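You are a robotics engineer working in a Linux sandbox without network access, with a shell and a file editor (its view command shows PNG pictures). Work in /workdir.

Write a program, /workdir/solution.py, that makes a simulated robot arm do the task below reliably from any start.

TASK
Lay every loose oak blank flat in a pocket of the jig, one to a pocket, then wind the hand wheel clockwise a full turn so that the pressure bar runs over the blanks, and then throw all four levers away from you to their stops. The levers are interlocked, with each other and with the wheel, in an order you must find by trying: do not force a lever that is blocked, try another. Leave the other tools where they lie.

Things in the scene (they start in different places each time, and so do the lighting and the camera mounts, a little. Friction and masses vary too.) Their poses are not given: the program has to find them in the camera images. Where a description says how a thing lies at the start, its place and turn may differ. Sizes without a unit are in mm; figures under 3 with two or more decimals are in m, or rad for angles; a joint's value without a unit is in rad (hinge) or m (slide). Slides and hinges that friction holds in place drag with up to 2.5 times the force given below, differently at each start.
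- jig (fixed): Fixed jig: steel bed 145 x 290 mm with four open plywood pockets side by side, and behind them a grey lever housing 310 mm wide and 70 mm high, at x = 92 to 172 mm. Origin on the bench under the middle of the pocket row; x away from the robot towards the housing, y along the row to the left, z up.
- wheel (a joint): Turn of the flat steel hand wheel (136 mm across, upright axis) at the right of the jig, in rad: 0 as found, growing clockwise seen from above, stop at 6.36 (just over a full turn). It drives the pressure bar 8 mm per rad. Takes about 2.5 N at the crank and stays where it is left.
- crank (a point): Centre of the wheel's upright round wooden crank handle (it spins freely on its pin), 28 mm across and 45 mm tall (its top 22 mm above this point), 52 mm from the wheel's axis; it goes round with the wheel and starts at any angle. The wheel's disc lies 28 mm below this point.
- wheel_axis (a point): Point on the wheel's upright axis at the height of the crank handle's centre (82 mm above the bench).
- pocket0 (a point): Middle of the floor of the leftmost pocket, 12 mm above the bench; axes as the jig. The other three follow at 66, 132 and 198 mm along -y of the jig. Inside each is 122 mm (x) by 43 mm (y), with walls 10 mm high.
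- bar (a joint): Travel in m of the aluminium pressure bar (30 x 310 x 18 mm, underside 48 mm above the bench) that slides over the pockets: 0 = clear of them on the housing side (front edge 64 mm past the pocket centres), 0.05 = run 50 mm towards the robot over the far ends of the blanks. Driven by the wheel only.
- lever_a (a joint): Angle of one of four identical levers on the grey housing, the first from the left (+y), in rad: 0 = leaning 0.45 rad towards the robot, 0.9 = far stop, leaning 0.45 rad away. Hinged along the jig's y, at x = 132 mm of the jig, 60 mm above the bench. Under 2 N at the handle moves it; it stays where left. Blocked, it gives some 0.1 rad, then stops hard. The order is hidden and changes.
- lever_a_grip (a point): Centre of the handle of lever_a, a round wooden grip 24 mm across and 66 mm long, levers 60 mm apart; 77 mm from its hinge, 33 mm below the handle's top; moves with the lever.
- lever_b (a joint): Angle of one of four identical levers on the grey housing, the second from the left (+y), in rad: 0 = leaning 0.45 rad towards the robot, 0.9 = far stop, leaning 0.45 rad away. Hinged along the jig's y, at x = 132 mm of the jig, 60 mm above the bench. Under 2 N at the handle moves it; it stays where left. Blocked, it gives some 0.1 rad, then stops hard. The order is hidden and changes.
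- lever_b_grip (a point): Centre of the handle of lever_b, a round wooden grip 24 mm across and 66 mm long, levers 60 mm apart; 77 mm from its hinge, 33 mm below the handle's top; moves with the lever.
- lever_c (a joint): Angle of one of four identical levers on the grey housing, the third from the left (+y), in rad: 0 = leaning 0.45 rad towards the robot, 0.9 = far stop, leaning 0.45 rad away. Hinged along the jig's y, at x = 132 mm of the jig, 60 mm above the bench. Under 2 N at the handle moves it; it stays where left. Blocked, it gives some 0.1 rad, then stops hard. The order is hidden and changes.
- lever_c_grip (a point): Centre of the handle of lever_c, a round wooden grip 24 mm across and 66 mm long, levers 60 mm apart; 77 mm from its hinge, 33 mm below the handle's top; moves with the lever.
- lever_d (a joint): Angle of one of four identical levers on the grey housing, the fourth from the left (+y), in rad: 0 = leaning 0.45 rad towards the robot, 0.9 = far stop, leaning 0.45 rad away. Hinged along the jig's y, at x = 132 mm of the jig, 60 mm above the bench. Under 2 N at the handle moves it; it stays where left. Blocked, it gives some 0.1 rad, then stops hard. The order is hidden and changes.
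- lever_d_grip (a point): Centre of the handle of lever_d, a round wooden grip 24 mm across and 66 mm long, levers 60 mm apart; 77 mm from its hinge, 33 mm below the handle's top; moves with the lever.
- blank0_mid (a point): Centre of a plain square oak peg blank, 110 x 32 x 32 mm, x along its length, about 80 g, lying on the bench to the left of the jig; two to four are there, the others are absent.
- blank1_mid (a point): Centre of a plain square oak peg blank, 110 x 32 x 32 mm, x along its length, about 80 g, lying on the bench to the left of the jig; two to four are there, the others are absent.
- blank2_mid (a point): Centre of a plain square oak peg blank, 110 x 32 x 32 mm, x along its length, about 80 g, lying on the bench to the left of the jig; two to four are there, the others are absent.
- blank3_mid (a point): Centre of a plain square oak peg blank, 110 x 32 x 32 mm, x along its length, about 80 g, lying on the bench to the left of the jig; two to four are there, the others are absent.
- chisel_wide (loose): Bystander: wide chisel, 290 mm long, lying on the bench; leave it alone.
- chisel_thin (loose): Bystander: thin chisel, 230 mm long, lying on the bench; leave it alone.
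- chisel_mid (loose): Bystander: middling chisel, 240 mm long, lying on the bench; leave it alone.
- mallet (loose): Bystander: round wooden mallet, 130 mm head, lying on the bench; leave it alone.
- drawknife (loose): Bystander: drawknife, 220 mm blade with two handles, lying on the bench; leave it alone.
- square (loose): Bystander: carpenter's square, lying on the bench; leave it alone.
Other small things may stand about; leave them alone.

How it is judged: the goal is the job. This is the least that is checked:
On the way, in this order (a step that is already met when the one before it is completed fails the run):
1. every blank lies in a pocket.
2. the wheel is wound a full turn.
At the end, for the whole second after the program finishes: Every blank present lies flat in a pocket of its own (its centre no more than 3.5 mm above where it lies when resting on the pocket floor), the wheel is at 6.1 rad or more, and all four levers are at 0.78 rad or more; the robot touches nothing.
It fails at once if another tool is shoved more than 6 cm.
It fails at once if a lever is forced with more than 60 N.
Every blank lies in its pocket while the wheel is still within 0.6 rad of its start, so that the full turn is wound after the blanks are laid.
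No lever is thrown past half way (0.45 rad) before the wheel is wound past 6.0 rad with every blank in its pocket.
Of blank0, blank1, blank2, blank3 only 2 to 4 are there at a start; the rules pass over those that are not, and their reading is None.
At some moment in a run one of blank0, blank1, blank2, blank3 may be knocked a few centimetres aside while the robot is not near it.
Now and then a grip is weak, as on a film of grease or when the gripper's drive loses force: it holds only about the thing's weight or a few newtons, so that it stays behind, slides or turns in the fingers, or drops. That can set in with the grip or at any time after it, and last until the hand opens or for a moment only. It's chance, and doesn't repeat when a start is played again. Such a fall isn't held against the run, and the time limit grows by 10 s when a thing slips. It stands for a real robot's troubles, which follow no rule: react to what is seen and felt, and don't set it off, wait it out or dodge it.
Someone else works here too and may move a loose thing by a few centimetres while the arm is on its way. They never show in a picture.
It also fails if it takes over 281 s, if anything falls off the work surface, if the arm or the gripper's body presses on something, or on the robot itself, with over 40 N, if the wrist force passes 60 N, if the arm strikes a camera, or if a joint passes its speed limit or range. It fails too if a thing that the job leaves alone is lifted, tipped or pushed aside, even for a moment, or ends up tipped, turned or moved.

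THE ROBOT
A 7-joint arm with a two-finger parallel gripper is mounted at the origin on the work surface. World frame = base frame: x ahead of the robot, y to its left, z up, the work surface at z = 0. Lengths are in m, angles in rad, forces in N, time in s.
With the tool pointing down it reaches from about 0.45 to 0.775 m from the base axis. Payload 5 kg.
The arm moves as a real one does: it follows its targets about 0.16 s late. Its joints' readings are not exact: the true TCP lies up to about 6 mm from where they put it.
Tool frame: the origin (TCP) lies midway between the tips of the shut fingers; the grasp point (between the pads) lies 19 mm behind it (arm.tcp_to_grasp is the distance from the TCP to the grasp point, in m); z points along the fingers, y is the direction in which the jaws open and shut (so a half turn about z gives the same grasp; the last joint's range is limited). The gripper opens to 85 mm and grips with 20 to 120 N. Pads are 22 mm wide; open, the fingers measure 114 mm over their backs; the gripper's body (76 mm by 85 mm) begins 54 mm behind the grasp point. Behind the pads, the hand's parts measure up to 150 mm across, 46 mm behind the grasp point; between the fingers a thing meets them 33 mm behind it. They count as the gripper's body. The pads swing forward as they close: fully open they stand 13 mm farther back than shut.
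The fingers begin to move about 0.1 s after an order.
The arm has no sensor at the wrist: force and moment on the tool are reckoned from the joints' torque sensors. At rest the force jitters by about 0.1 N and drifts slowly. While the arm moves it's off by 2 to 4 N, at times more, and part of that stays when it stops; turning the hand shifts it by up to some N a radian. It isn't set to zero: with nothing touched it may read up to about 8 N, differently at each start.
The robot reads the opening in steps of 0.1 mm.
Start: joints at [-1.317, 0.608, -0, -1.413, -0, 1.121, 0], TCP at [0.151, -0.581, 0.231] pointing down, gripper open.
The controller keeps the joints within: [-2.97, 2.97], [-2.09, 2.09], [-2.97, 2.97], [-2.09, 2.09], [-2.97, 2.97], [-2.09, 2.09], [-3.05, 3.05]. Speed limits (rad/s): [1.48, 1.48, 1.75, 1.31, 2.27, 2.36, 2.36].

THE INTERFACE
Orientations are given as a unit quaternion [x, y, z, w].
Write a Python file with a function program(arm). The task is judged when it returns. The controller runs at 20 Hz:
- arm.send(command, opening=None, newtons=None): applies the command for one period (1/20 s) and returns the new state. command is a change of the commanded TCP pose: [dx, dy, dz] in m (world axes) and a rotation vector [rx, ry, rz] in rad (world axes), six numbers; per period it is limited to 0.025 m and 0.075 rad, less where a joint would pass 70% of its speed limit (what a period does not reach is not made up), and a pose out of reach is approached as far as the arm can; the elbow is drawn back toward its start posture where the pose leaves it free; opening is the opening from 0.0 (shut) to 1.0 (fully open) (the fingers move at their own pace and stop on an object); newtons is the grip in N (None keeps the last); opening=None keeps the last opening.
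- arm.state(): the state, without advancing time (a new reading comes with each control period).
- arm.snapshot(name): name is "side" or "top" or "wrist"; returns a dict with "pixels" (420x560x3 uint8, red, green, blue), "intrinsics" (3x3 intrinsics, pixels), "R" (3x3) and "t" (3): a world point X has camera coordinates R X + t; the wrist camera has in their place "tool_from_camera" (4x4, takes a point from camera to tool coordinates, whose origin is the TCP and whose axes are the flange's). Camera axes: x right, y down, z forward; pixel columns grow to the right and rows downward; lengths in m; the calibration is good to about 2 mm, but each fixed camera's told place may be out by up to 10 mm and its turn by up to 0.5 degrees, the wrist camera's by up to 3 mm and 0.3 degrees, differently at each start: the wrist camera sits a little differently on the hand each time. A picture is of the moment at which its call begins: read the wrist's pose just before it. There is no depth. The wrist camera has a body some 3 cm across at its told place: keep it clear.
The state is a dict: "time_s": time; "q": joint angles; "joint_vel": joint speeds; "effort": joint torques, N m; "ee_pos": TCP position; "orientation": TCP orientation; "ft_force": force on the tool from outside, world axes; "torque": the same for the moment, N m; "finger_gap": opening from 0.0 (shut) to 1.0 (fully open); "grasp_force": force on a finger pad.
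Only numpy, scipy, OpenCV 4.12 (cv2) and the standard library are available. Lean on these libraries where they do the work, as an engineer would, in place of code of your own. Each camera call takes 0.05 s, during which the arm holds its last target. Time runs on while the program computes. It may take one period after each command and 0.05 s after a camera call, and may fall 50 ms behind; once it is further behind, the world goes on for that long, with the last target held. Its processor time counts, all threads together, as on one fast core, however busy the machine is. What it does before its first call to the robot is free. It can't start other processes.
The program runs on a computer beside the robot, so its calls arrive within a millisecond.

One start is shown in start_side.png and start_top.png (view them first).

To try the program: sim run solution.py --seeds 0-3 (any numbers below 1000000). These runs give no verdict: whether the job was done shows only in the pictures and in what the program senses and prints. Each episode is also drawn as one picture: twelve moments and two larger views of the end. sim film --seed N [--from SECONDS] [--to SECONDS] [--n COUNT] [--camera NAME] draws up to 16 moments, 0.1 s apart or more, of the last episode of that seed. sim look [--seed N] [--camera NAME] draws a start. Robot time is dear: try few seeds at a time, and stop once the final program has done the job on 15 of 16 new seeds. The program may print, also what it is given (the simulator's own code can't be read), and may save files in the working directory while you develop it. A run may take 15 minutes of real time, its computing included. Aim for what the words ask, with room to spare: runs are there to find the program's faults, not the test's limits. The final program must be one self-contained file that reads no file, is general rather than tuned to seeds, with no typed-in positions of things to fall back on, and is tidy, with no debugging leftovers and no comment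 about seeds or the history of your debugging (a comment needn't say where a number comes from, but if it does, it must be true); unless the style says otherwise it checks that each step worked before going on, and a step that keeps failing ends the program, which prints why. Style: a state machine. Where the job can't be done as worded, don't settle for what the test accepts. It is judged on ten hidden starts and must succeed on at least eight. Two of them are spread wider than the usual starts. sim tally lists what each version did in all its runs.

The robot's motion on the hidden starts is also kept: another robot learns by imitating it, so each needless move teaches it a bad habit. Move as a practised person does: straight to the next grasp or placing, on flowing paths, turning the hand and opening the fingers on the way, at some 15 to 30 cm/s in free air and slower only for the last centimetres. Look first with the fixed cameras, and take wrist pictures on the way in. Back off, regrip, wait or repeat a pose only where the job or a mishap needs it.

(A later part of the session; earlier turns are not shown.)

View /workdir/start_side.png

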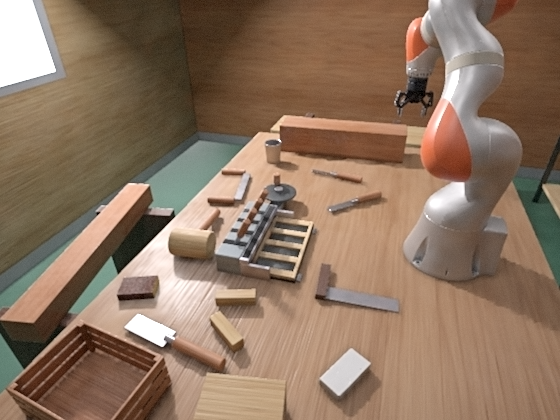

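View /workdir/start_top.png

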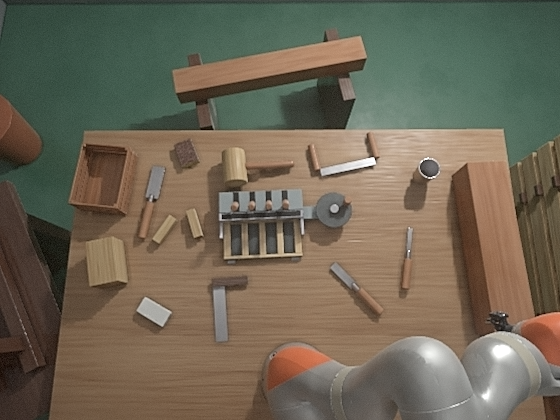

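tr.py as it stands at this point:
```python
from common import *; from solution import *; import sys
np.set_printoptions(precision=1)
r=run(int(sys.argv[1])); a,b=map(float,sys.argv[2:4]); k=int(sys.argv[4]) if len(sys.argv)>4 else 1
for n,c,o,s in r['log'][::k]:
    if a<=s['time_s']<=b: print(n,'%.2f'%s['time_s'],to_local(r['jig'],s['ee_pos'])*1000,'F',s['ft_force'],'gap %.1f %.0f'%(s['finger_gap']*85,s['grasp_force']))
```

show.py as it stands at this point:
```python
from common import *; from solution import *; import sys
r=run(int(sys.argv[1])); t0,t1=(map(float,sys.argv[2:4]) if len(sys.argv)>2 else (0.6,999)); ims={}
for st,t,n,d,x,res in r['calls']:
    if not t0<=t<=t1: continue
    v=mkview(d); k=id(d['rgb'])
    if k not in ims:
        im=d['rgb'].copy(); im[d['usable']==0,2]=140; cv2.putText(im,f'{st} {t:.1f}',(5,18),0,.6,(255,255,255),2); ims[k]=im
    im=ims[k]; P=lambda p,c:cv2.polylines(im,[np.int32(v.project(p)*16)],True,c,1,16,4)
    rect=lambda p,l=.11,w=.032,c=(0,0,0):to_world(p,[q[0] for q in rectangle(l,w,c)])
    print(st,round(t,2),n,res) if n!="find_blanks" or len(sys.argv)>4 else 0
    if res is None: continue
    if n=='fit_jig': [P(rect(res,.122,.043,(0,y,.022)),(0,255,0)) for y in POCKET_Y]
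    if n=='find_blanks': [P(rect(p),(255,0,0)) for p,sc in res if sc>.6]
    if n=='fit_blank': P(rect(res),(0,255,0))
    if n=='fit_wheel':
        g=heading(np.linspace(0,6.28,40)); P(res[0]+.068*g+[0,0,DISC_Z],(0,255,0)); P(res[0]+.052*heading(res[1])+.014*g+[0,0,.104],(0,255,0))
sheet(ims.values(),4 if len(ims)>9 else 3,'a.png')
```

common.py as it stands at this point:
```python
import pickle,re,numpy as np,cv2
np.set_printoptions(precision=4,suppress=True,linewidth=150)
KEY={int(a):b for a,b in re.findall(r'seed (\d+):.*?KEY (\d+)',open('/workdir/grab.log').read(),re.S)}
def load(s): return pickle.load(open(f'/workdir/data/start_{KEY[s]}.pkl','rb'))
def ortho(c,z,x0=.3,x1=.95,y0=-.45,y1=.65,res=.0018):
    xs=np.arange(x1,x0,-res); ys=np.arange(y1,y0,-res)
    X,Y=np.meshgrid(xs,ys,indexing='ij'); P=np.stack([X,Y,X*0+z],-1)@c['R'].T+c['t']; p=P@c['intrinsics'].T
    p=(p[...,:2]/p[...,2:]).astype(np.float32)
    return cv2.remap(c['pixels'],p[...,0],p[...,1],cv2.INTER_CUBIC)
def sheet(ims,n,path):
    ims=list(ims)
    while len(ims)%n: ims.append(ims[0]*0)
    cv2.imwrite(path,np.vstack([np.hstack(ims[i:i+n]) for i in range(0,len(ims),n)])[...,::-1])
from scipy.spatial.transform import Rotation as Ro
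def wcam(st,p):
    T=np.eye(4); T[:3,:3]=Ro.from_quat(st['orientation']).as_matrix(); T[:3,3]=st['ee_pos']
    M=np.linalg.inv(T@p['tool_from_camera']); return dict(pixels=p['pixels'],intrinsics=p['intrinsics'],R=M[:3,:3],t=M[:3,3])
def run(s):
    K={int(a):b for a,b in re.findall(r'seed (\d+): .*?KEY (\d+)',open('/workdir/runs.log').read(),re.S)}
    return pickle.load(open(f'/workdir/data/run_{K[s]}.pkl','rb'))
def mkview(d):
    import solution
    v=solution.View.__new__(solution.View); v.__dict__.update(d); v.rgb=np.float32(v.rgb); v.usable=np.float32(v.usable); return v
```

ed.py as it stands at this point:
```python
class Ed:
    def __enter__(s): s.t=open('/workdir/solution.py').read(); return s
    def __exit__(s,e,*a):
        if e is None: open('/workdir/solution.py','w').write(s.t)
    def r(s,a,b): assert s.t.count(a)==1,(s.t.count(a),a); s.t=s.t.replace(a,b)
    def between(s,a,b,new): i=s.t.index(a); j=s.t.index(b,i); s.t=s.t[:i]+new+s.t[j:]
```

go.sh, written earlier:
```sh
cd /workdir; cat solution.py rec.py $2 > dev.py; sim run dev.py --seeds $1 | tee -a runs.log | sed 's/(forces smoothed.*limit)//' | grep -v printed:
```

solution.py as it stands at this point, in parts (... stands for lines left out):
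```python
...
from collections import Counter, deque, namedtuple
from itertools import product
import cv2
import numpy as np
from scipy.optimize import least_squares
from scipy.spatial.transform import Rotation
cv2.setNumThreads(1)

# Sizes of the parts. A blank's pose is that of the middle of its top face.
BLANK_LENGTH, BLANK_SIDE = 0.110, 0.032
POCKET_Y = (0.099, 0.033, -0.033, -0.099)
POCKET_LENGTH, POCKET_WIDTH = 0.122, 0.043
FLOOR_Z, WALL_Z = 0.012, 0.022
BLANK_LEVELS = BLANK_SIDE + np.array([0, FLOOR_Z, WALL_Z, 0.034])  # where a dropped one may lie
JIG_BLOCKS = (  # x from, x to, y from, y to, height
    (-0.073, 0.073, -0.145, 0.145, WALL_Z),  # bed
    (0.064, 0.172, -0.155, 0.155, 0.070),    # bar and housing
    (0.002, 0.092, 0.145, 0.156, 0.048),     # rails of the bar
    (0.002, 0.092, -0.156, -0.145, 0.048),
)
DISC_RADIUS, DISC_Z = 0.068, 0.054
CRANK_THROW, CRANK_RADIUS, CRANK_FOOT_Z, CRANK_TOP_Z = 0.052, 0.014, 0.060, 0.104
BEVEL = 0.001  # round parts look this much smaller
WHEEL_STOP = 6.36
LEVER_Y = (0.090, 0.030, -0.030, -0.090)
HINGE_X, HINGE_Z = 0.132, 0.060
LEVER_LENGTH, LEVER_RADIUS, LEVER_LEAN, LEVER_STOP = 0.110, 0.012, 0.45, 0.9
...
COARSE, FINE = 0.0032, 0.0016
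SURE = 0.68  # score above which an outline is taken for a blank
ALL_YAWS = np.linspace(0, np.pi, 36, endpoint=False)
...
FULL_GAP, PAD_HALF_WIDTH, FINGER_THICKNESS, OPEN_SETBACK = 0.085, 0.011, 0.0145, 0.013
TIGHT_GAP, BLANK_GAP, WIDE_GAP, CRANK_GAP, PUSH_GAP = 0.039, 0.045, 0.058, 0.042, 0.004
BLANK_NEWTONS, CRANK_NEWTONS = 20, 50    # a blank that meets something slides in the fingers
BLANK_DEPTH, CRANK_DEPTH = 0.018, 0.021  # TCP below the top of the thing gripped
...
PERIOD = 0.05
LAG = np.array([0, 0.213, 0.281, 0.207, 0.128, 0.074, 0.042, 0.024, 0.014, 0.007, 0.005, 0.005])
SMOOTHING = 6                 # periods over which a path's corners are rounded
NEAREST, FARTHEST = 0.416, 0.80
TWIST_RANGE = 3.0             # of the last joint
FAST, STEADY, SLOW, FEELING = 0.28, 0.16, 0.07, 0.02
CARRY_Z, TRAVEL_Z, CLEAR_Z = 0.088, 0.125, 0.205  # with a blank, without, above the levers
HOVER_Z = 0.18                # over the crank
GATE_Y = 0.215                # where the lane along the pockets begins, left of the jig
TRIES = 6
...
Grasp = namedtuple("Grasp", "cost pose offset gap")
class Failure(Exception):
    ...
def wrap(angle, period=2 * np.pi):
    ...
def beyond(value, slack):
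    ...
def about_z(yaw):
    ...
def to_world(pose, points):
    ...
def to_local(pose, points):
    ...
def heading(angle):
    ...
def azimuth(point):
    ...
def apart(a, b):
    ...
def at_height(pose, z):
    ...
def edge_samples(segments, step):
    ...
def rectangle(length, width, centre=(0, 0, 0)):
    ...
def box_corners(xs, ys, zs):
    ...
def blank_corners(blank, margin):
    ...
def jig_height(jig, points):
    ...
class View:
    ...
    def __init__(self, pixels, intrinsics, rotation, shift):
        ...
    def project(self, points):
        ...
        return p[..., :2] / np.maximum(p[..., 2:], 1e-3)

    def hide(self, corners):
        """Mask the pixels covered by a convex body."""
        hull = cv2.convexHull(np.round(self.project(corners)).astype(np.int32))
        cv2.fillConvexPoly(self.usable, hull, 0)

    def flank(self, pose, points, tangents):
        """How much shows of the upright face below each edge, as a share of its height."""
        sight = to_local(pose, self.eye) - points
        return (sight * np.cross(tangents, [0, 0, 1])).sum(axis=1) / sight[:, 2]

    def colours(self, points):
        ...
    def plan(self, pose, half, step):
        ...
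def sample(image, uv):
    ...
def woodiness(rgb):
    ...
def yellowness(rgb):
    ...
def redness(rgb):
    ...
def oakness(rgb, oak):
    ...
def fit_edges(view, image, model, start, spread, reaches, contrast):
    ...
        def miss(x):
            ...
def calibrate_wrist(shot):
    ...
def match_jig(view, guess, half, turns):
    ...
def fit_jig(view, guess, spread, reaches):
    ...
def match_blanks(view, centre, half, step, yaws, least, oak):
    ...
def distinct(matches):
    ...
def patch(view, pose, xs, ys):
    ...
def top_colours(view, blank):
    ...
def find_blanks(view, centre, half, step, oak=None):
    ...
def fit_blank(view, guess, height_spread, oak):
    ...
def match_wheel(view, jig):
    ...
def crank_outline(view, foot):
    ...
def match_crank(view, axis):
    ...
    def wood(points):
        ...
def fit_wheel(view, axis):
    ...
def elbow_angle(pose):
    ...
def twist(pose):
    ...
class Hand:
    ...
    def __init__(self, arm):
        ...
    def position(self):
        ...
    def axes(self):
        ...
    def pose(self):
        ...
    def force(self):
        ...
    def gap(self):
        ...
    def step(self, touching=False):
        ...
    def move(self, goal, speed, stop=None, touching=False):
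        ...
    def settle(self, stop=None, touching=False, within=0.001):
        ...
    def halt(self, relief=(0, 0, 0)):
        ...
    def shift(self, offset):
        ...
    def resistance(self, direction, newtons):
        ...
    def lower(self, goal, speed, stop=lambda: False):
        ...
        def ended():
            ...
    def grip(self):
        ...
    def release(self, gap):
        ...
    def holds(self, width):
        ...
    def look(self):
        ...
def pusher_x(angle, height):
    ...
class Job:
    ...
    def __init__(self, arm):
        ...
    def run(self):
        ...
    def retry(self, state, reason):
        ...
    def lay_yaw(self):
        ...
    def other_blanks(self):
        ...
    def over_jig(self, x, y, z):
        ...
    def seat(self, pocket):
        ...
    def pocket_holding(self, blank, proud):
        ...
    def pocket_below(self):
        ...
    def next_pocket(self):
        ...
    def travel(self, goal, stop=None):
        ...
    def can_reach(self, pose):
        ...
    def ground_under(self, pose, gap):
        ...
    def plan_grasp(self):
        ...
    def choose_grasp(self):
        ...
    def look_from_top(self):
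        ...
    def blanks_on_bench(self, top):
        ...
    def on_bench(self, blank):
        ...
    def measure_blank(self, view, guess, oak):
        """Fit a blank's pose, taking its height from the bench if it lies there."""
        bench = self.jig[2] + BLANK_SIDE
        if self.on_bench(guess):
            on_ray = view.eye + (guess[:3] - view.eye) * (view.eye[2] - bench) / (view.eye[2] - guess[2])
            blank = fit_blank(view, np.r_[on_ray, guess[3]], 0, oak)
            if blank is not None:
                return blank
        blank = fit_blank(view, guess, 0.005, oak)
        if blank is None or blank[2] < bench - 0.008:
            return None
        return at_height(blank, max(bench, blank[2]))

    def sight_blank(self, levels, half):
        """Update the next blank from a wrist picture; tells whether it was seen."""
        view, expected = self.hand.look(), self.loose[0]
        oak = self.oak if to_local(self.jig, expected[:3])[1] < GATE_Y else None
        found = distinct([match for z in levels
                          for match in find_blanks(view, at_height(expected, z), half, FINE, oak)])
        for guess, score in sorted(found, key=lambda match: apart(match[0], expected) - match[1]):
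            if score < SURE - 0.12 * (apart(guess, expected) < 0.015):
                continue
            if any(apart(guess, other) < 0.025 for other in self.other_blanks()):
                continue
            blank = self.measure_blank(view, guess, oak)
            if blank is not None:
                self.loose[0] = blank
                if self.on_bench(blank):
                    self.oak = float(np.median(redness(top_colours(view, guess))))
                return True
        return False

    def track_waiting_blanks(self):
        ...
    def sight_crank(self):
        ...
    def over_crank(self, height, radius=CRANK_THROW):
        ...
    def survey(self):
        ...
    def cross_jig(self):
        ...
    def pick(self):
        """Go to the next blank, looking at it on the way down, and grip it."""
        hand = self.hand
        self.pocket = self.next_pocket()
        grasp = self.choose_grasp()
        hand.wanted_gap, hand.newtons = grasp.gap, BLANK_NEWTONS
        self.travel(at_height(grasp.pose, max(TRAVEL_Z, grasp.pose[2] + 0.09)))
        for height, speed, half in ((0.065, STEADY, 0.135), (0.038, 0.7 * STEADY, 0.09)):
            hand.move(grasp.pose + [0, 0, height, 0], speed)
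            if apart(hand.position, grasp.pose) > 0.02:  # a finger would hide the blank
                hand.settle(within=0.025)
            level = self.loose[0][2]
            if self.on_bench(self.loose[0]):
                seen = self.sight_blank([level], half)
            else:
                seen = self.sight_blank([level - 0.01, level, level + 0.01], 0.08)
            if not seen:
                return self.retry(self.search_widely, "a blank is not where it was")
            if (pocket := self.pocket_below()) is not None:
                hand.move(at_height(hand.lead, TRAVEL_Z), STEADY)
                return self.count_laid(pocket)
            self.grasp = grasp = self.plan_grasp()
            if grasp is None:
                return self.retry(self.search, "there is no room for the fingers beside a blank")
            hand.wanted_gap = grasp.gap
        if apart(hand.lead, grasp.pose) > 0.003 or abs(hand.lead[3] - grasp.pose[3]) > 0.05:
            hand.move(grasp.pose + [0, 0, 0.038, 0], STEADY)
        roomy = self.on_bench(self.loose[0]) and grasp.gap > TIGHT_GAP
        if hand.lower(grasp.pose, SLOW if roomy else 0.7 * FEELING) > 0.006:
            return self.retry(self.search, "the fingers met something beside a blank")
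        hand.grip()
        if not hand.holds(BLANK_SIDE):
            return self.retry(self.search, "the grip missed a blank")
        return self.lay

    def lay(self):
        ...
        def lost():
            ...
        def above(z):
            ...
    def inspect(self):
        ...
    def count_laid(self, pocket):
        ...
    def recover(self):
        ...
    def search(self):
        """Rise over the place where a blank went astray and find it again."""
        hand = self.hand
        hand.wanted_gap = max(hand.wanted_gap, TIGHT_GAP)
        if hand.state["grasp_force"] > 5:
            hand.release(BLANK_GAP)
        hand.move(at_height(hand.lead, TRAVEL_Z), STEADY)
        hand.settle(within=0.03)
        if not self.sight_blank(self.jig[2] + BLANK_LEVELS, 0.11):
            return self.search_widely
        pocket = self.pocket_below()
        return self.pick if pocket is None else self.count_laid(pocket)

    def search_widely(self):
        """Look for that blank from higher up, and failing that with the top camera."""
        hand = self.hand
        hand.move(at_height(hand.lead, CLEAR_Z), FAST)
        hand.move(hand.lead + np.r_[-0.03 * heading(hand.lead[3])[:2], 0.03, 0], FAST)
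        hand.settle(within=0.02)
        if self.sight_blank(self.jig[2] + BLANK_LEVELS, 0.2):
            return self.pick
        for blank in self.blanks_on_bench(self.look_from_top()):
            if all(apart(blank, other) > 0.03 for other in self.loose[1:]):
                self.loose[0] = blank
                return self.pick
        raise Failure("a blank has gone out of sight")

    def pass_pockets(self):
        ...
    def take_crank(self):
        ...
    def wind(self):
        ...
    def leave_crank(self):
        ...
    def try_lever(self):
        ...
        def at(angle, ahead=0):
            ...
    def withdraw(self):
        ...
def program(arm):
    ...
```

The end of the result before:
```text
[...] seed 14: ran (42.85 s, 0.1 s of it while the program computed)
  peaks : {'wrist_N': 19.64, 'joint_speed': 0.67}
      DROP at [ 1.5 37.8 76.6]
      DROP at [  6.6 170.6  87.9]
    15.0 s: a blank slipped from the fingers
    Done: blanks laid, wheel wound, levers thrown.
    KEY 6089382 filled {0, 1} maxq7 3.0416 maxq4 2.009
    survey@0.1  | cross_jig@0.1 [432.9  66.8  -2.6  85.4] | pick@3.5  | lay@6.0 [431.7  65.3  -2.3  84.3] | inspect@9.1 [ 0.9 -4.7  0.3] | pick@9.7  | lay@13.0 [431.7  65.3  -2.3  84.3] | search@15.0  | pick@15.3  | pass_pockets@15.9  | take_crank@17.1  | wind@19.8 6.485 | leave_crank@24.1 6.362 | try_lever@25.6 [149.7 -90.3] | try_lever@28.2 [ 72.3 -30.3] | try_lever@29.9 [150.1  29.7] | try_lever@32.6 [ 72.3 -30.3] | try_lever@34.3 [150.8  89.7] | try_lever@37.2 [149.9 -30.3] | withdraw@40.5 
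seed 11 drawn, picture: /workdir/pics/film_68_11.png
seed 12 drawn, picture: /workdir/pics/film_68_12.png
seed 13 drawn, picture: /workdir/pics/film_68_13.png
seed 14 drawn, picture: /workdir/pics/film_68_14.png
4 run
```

```bash
cd /workdir; python3 tr.py 12 39.7 40.5; python3 tr.py 12 13.6 14.1; python3 tr.py 11 32.3 32.8;python3 tr.py 12 44.6 45; python3 show.py 12 35.6 42; mv a.png c.png; python3 show.py 11 28.5 33.4; mv a.png d.png;python3 show.py 11 54 55.3
cat > ends.py <<'E'
from common import *; import sys,glob
ims=[]
for s in sys.argv[1:]:
    r=run(int(s)); J=r['jig']; c=r['end']['side']; p=c['intrinsics']@(c['R']@(J[:3]+[.05,0,.04])+c['t']); u,v=np.int32(p[:2]/p[2])
    a=cv2.resize(c['pixels'][v-52:v+53,u-70:u+70],(560,420),interpolation=2); cv2.putText(a,s,(5,20),0,.7,(255,255,255),2); ims.append(a)
sheet(ims,3,'e.png')
E
python3 ends.py 11 13 14; python3 -c "
import cv2,numpy as np
cv2.imwrite('a.png',np.vstack([cv2.imread(x+'.png') for x in 'cdae']))"
```

View /workdir/a.png

```text
pick 39.73 [-12.1  91.1  50.2] F [2.  4.4 1.4] gap 58.0 0
pick 39.78 [-12.1  91.1  49.6] F [1.7 4.6 1.1] gap 58.0 0
pick 39.83 [-12.1  91.1  49.1] F [1.6 4.6 1.2] gap 58.0 0
pick 39.88 [-12.1  91.1  48.8] F [2.  4.2 0.9] gap 58.0 0
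pick 39.93 [-12.1  91.1  48.5] F [1.8 4.4 0.9] gap 58.0 0
pick 39.98 [-12.1  91.1  48.3] F [1.7 4.2 1. ] gap 58.0 0
pick 40.03 [-12.1  91.1  48.2] F [1.8 4.2 0.9] gap 52.1 0
pick 40.08 [-12.1  91.1  48.2] F [1.7 4.2 0.9] gap 44.8 0
pick 40.13 [-12.1  91.1  48.1] F [1.6 4.2 1.1] gap 37.4 0
pick 40.18 [-12.1  91.1  48.1] F [1.6 3.8 1.6] gap 29.9 1
pick 40.23 [-12.1  91.1  48.1] F [1.7 4.4 2. ] gap 22.5 2
pick 40.28 [-11.9  91.2  48.3] F [-0.7  4.4 17.1] gap 17.1 18
pick 40.33 [-11.8  91.3  48.5] F [-0.6  4.1 13.2] gap 16.9 17
search 40.38 [-11.8  91.3  48.4] F [-0.5  4.2 12.9] gap 16.9 17
search 40.43 [-11.8  91.3  48.4] F [-0.5  4.1 12.9] gap 16.9 17
search 40.48 [-11.7  91.3  48.4] F [1.8 3.5 1.8] gap 22.9 1
pick 13.62 [-11.2  24.3  48.9] F [1.  5.1 1.4] gap 52.1 0
pick 13.67 [-11.3  24.2  48.9] F [0.8 5.1 1.3] gap 44.8 0
pick 13.72 [-11.2  24.3  48.8] F [0.7 5.1 1.3] gap 37.4 0
pick 13.77 [-11.2  24.3  48.8] F [0.7 4.6 1.9] gap 29.9 1
pick 13.82 [-11.2  24.3  48.8] F [0.8 5.3 1.5] gap 22.3 0
pick 13.87 [-11.1  24.3  48.9] F [-2.3  4.2 23.5] gap 16.0 21
pick 13.92 [-11.1  24.3  49.1] F [-1.7  5.7 15.8] gap 15.7 18
pick 13.97 [-11.1  24.3  49.1] F [-1.6  5.5 15.5] gap 15.7 18
search 14.02 [-11.1  24.4  49.1] F [-1.6  5.6 15.5] gap 15.7 18
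search 14.07 [-11.1  24.4  49.1] F [-1.6  5.6 15.5] gap 15.7 18
pick 32.33 [ 1.7 31.4 51.1] F [-2.2  1.9  0.5] gap 44.8 0
pick 32.38 [ 1.7 31.4 51.1] F [-2.2  1.9  0.6] gap 37.4 0
pick 32.43 [ 1.7 31.4 51.1] F [-2.2  1.9  0.5] gap 29.9 0
pick 32.48 [ 1.7 31.4 51.1] F [-2.3  2.1  0.5] gap 22.3 0
pick 32.53 [ 1.7 31.4 51.1] F [-2.1  1.9  0.7] gap 14.9 0
pick 32.58 [ 1.7 31.4 51.1] F [-2.4  2.1  0.7] gap 7.4 0
pick 32.63 [ 1.7 31.4 51.1] F [-2.3  2.   0.9] gap 0.8 0
pick 32.68 [ 1.7 31.4 51.1] F [-2.3  2.   0.8] gap 0.0 0
pick 32.73 [ 1.7 31.4 51.1] F [-2.3  2.   0.8] gap 0.0 0
search 32.78 [ 1.7 31.4 51.1] F [-2.3  2.1  0.5] gap 0.0 0
pick 44.63 [-23.   64.9  67.5] F [1.8 3.8 0.2] gap 29.9 0
pick 44.68 [-23.   64.9  67.5] F [1.8 3.8 0.2] gap 22.3 0
pick 44.73 [-23.   64.9  67.5] F [1.8 3.9 0.1] gap 14.9 0
pick 44.78 [-23.   64.9  67.5] F [1.9 3.8 0.2] gap 7.4 0
pick 44.83 [-23.   64.9  67.5] F [1.9 3.8 0.2] gap 0.8 0
pick 44.88 [-23.   64.9  67.5] F [1.9 3.8 0.2] gap 0.0 0
pick 44.93 [-23.   64.9  67.5] F [1.9 3.8 0.2] gap 0.0 0
search 44.98 [-23.   64.9  67.5] F [ 1.9  3.8 -0.2] gap 0.0 0
search 35.98 fit_blank [0.5295 0.1495 0.0652 2.9872]
pick 36.48 fit_blank [0.5288 0.1497 0.0688 2.9765]
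pick 36.78 fit_blank [0.5286 0.1499 0.0674 2.981 ]
search 41.28 fit_blank [0.5227 0.1427 0.0694 0.088 ]
pick 41.73 fit_blank [0.5221 0.1238 0.0774 0.0987]
pick 28.73 fit_blank [ 0.4331 -0.0329  0.0791  0.0797]
pick 28.98 fit_blank [ 0.4483 -0.031   0.0734  0.0836]
search 33.33 fit_blank [ 0.449  -0.0283  0.043   0.0667]
inspect 54.4 fit_blank [0.4508 0.0416 0.0368 0.0752]
search 54.5 fit_blank [0.4494 0.0419 0.0379 0.0798]
```

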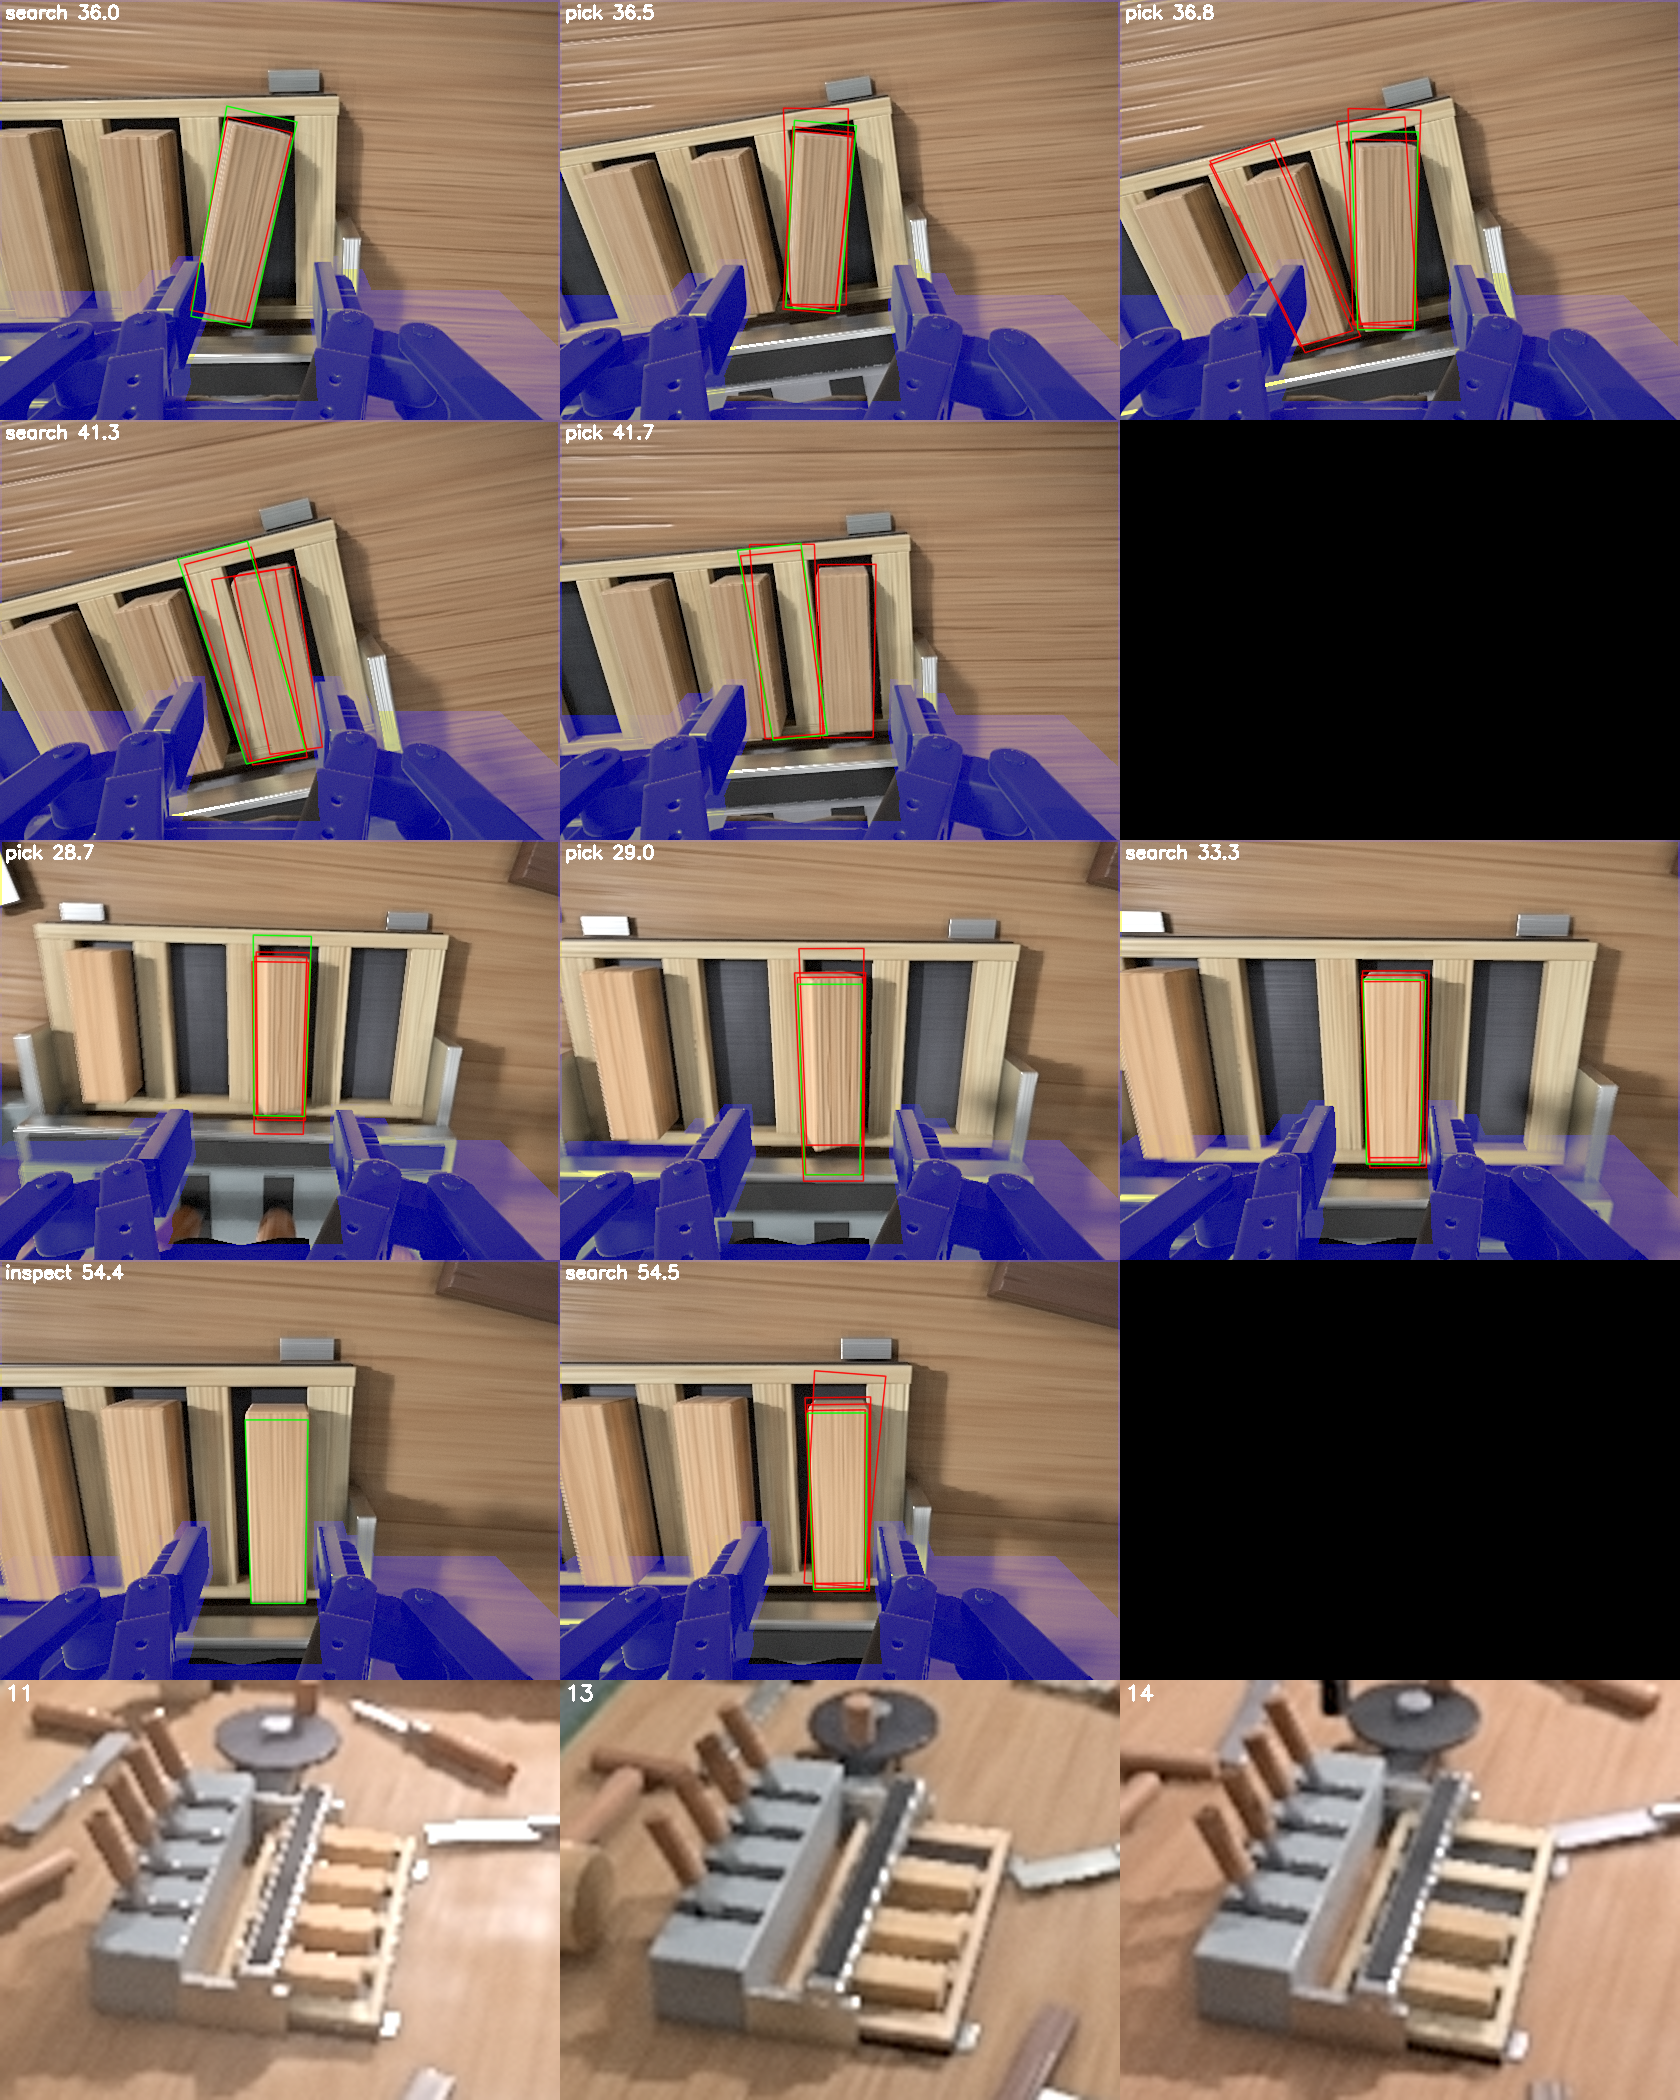

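```bash
cd /workdir; python3 - <<'E'
from ed import Ed
with Ed() as e:
    e.r("[0, FLOOR_Z, WALL_Z, 0.034])  # where a dropped one may lie","[0, FLOOR_Z, WALL_Z])  # on the bench, in a pocket, on walls")
    e.between('        """Fit a blank\'s pose, taking',"    def sight_blank",'''        """Fit a blank's pose, at a height that its support allows; None if it is no blank."""
        bench, _, on_walls = self.jig[2] + BLANK_LEVELS
        if self.on_bench(guess):
            blank = fit_blank(view, view.at_level(guess, bench), 0, oak)
            if blank is not None:
                return blank
        blank = fit_blank(view, guess, 0.005, oak)
        if blank is None or blank[2] < bench - 0.008:
            return None
        if blank[2] > on_walls:  # a tilted blank looks wider, hence higher, than it is
            x, y, _ = to_local(guess, view.at_level(blank, guess[2])[:3])
            return view.at_level(np.r_[to_world(guess, [0, y, 0]), blank[3]], on_walls - 0.003)
        return view.at_level(blank, max(bench, blank[2]))

''')
    e.r("            x, y, _ = to_local(guess, view","            _, y, _ = to_local(guess, view")
    e.r("    def flank(self",'''    def at_level(self, pose, z):
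        """A pose slid along the line of sight to the height z."""
        return np.r_[self.eye + (pose[:3] - self.eye) * (self.eye[2] - z) / (self.eye[2] - pose[2]), pose[3]]

    def flank(self''')
    e.r('''            level = self.loose[0][2]
''','')
    e.r("self.sight_blank([level], half)","self.sight_blank([self.loose[0][2]], half)")
    e.r("[level - 0.01, level, level + 0.01]","self.jig[2] + BLANK_LEVELS")
E
bash go.sh 12 h_drop.py; bash go.sh 15-18 h_drop.py
```

```text
seed 12: ran (38.53 s, 0.28 s of it while the program computed)
  peaks : {'wrist_N': 6.8, 'joint_speed': 0.62}; upsets: ['blank1 knocked at 15.7 s']
      DROP at [  7.  123.2  88. ]
    8.4 s: a blank slipped from the fingers
      DROP at [-124.1  256.3   88. ]
    22.6 s: a blank slipped from the fingers
      DROP at [  5.7 157.8  88. ]
    35.8 s: a blank slipped from the fingers
    Stopped in state 'pick': a blank lies where the hand cannot take it.
    KEY 5881723 filled {1, 2} maxq7 3.0221 maxq4 1.862
    survey@0.1  | cross_jig@0.1 [547.5  59.7  -3.6  81.4] | pick@3.7  | lay@6.5 [547.5  59.7  -3.6  81.4] | search_widely@8.4  | pick@9.4  | lay@13.8 [547.9  59.7  -2.7  80.8] | inspect@15.9 [ 0.6 -2.1 -0.6] | pick@16.6  | lay@20.9 [547.9  59.7  -2.7  80.8] | search_widely@22.6  | pick@23.6  | lay@26.1 [548.   59.3  -2.8  80.8] | inspect@29.3 [-1.   0.1  0.3] | pick@30.0  | lay@33.5 [548.   59.3  -2.8  80.8] | search@35.8  | search_widely@36.2 
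seed 12 drawn, picture: /workdir/pics/film_69_12.png
1 run
seed 15: ran (18.12 s, 0.22 s of it while the program computed)
  peaks : {'wrist_N': 7.02, 'joint_speed': 0.51}
      DROP at [  6.3 137.2  87.9]
    7.4 s: a blank slipped from the fingers
      DROP at [  8.  164.4  87.9]
    15.7 s: a blank slipped from the fingers
    Stopped in state 'pick': a blank lies where the hand cannot take it.
    KEY 5969659 filled {0} maxq7 2.9926 maxq4 1.935
    survey@0.1  | cross_jig@0.2 [468.3 -63.   -1.8  85.8] | pick@3.1  | lay@5.7 [468.3 -63.   -1.8  85.8] | search@7.4  | search_widely@7.7  | pick@8.5  | pick@9.5  | lay@13.2 [468.3 -63.   -1.8  85.8] | search_widely@15.7 
seed 16: ran (74.67 s, 0.27 s of it while the program computed)
  peaks : {'wrist_N': 27.2, 'joint_speed': 0.62}; upsets: ['blank0 was moved 20 mm at 4.1 s']
      DROP at [  6.1 109.4  88. ]
    9.2 s: a blank slipped from the fingers
      DROP at [-78.9 214.   87.9]
    23.4 s: a blank slipped from the fingers
      DROP at [ 15.1 250.   88.2]
    37.5 s: a blank slipped from the fingers
    Done: blanks laid, wheel wound, levers thrown.
    KEY 5688089 filled {0, 1, 2} maxq7 3.0411 maxq4 2.027
    survey@0.1  | cross_jig@0.1 [504.8 -38.8  -1.8 -13.7] | pick@3.2  | lay@6.2 [504.8 -38.8  -1.8 -13.7] | search_widely@9.2  | pick@10.2  | lay@14.6 [502.6 -39.5  -2.2 -12.9] | inspect@16.7 [ 3.2 -0.9 -1.8] | pick@17.4  | lay@21.3 [502.6 -39.5  -2.2 -12.9] | search_widely@23.4  | pick@24.4  | lay@26.9 [503.3 -40.6  -2.2 -12.1] | inspect@29.6 [-0.7  0.   0.5] | pick@30.2  | lay@34.8 [503.3 -40.6  -2.2 -12.1] | search_widely@37.5  | pick@38.5  | lay@40.9 [503.3 -40.6  -2.2 -12.1] | inspect@43.5 [ 1.5 -0.1 -1.6] | pass_pockets@44.2  | take_crank@45.3  | wind@48.1 6.53 | leave_crank@52.6 6.411 | try_lever@54.3 [ 71.8 -90.2] | try_lever@55.6 [149.1 -30.2] | try_lever@58.3 [ 72.2 -90.2] | try_lever@60.0 [72.3 29.8] | try_lever@61.7 [150.   89.8] | try_lever@64.4 [72.3 29.8] | try_lever@66.1 [149.  -90.1] | try_lever@69.0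 [149.7  29.8] | withdraw@72.3 
seed 17: ran (51.65 s, 0.05 s of it while the program computed)
  peaks : {'wrist_N': 21.52, 'joint_speed': 0.69}; upsets: ['blank3 knocked at 41.4 s']
      DROP at [-2.  49.6 85.7]
      DROP at [  4.3 147.1  87.9]
    15.7 s: a blank slipped from the fingers
    Done: blanks laid, wheel wound, levers thrown.
    KEY 6078986 filled {0, 1} maxq7 3.0457 maxq4 1.779
    survey@0.1  | cross_jig@0.1 [529.7  -9.9  -3.4 106.8] | pick@3.4  | lay@6.0 [527.5  -9.8  -3.1 105.9] | inspect@9.4 [ 4.  -1.4  1.6] | pick@9.9  | lay@13.4 [527.5  -9.8  -3.1 105.9] | search@15.7  | pick@16.1  | lay@20.1 [527.7 -10.7  -3.  103.7] | inspect@21.8 [ 0.5 -1.5  1.5] | pass_pockets@22.5  | take_crank@23.8  | wind@26.0 6.485 | leave_crank@30.4 6.348 | try_lever@31.9 [ 72.7 -90.5] | try_lever@33.2 [ 72.5 -30.4] | try_lever@34.6 [72.5 29.6] | try_lever@36.0 [149.4  89.6] | try_lever@38.6 [149.9  29.7] | try_lever@41.7 [ 73.6 -30.3] | try_lever@43.5 [150.1 -90.3] | try_lever@46.2 [149.9 -30.3] | withdraw@49.3 
seed 18: ran (89.81 s, 0.26 s of it while the program computed)
  peaks : {'wrist_N': 43.11, 'joint_speed': 0.61}; upsets: ['blank0 was moved 35 mm at 4.0 s', 'blank1 knocked at 9.3 s']
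    6.3 s: a blank slipped from the fingers
      DROP at [ 20.4 255.3  86.5]
    9.9 s: a blank slipped from the fingers
    22.6 s: a blank slipped from the fingers
      DROP at [-62.9 157.9  87.9]
    28.6 s: a blank slipped from the fingers
      DROP at [  8.  178.2  88. ]
    42.3 s: a blank slipped from the fingers
    46.7 s: the grip missed a blank
    54.0 s: a blank is not seen flat in its pocket
    Done: blanks laid, wheel wound, levers thrown.
    KEY 5885892 filled {0, 1, 2} maxq7 3.0347 maxq4 2.021
    survey@0.1  | cross_jig@0.2 [511.  -60.7   0.4  14.9] | pick@3.2  | lay@5.9 [511.  -60.7   0.4  14.9] | search@6.3  | pick@6.7  | lay@8.7 [511.  -60.7   0.4  14.9] | search_widely@9.9  | pick@10.9  | lay@13.2 [509.5 -63.   -2.3  14. ] | inspect@16.4 [2.8 0.4 0.2] | pick@17.0  | lay@22.2 [509.5 -63.   -2.3  14. ] | search@22.6  | pick@23.0  | lay@25.0 [509.5 -63.   -2.3  14. ] | search_widely@28.6  | pick@29.5  | lay@33.9 [509.6 -63.3  -3.   13.8] | inspect@36.0 [-0.8 -0.1  2.3] | pick@36.7  | lay@40.2 [509.6 -63.3  -3.   13.8] | search@42.3  | pick@42.7  | search@46.7  | pick@47.6  | lay@51.6 [509.6 -63.3  -3.   13.8] | inspect@53.3 [-7.5 -3.2 12.3] | search@54.0  | pick@54.1  | lay@58.1 [509.6 -63.3  -3.   13.8] | inspect@59.9 [0.3 0.1 2.3] | pass_pockets@60.6  | take_crank@61.6  | wind@64.2 6.485 | leave_crank@68.6 6.349 | try_lever@70.1 [ 73.2 -90.2] | try_lever@71.5 [149.2 -30.2] | try_lever@74.1 [ 72.4 -90.2] | try_lever@75.9 [149.6  29.9] | try_lever@78.8 [71.1 89.8] | try_lever@80.5 [149.8 -90.1] | try_lever@83.8 [149.6  89.9] | withdraw@87.4 
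seed 15 drawn, picture: /workdir/pics/film_73_15.png
seed 16 drawn, picture: /workdir/pics/film_73_16.png
seed 17 drawn, picture: /workdir/pics/film_73_17.png
seed 18 drawn, picture: /workdir/pics/film_73_18.png
4 run
```

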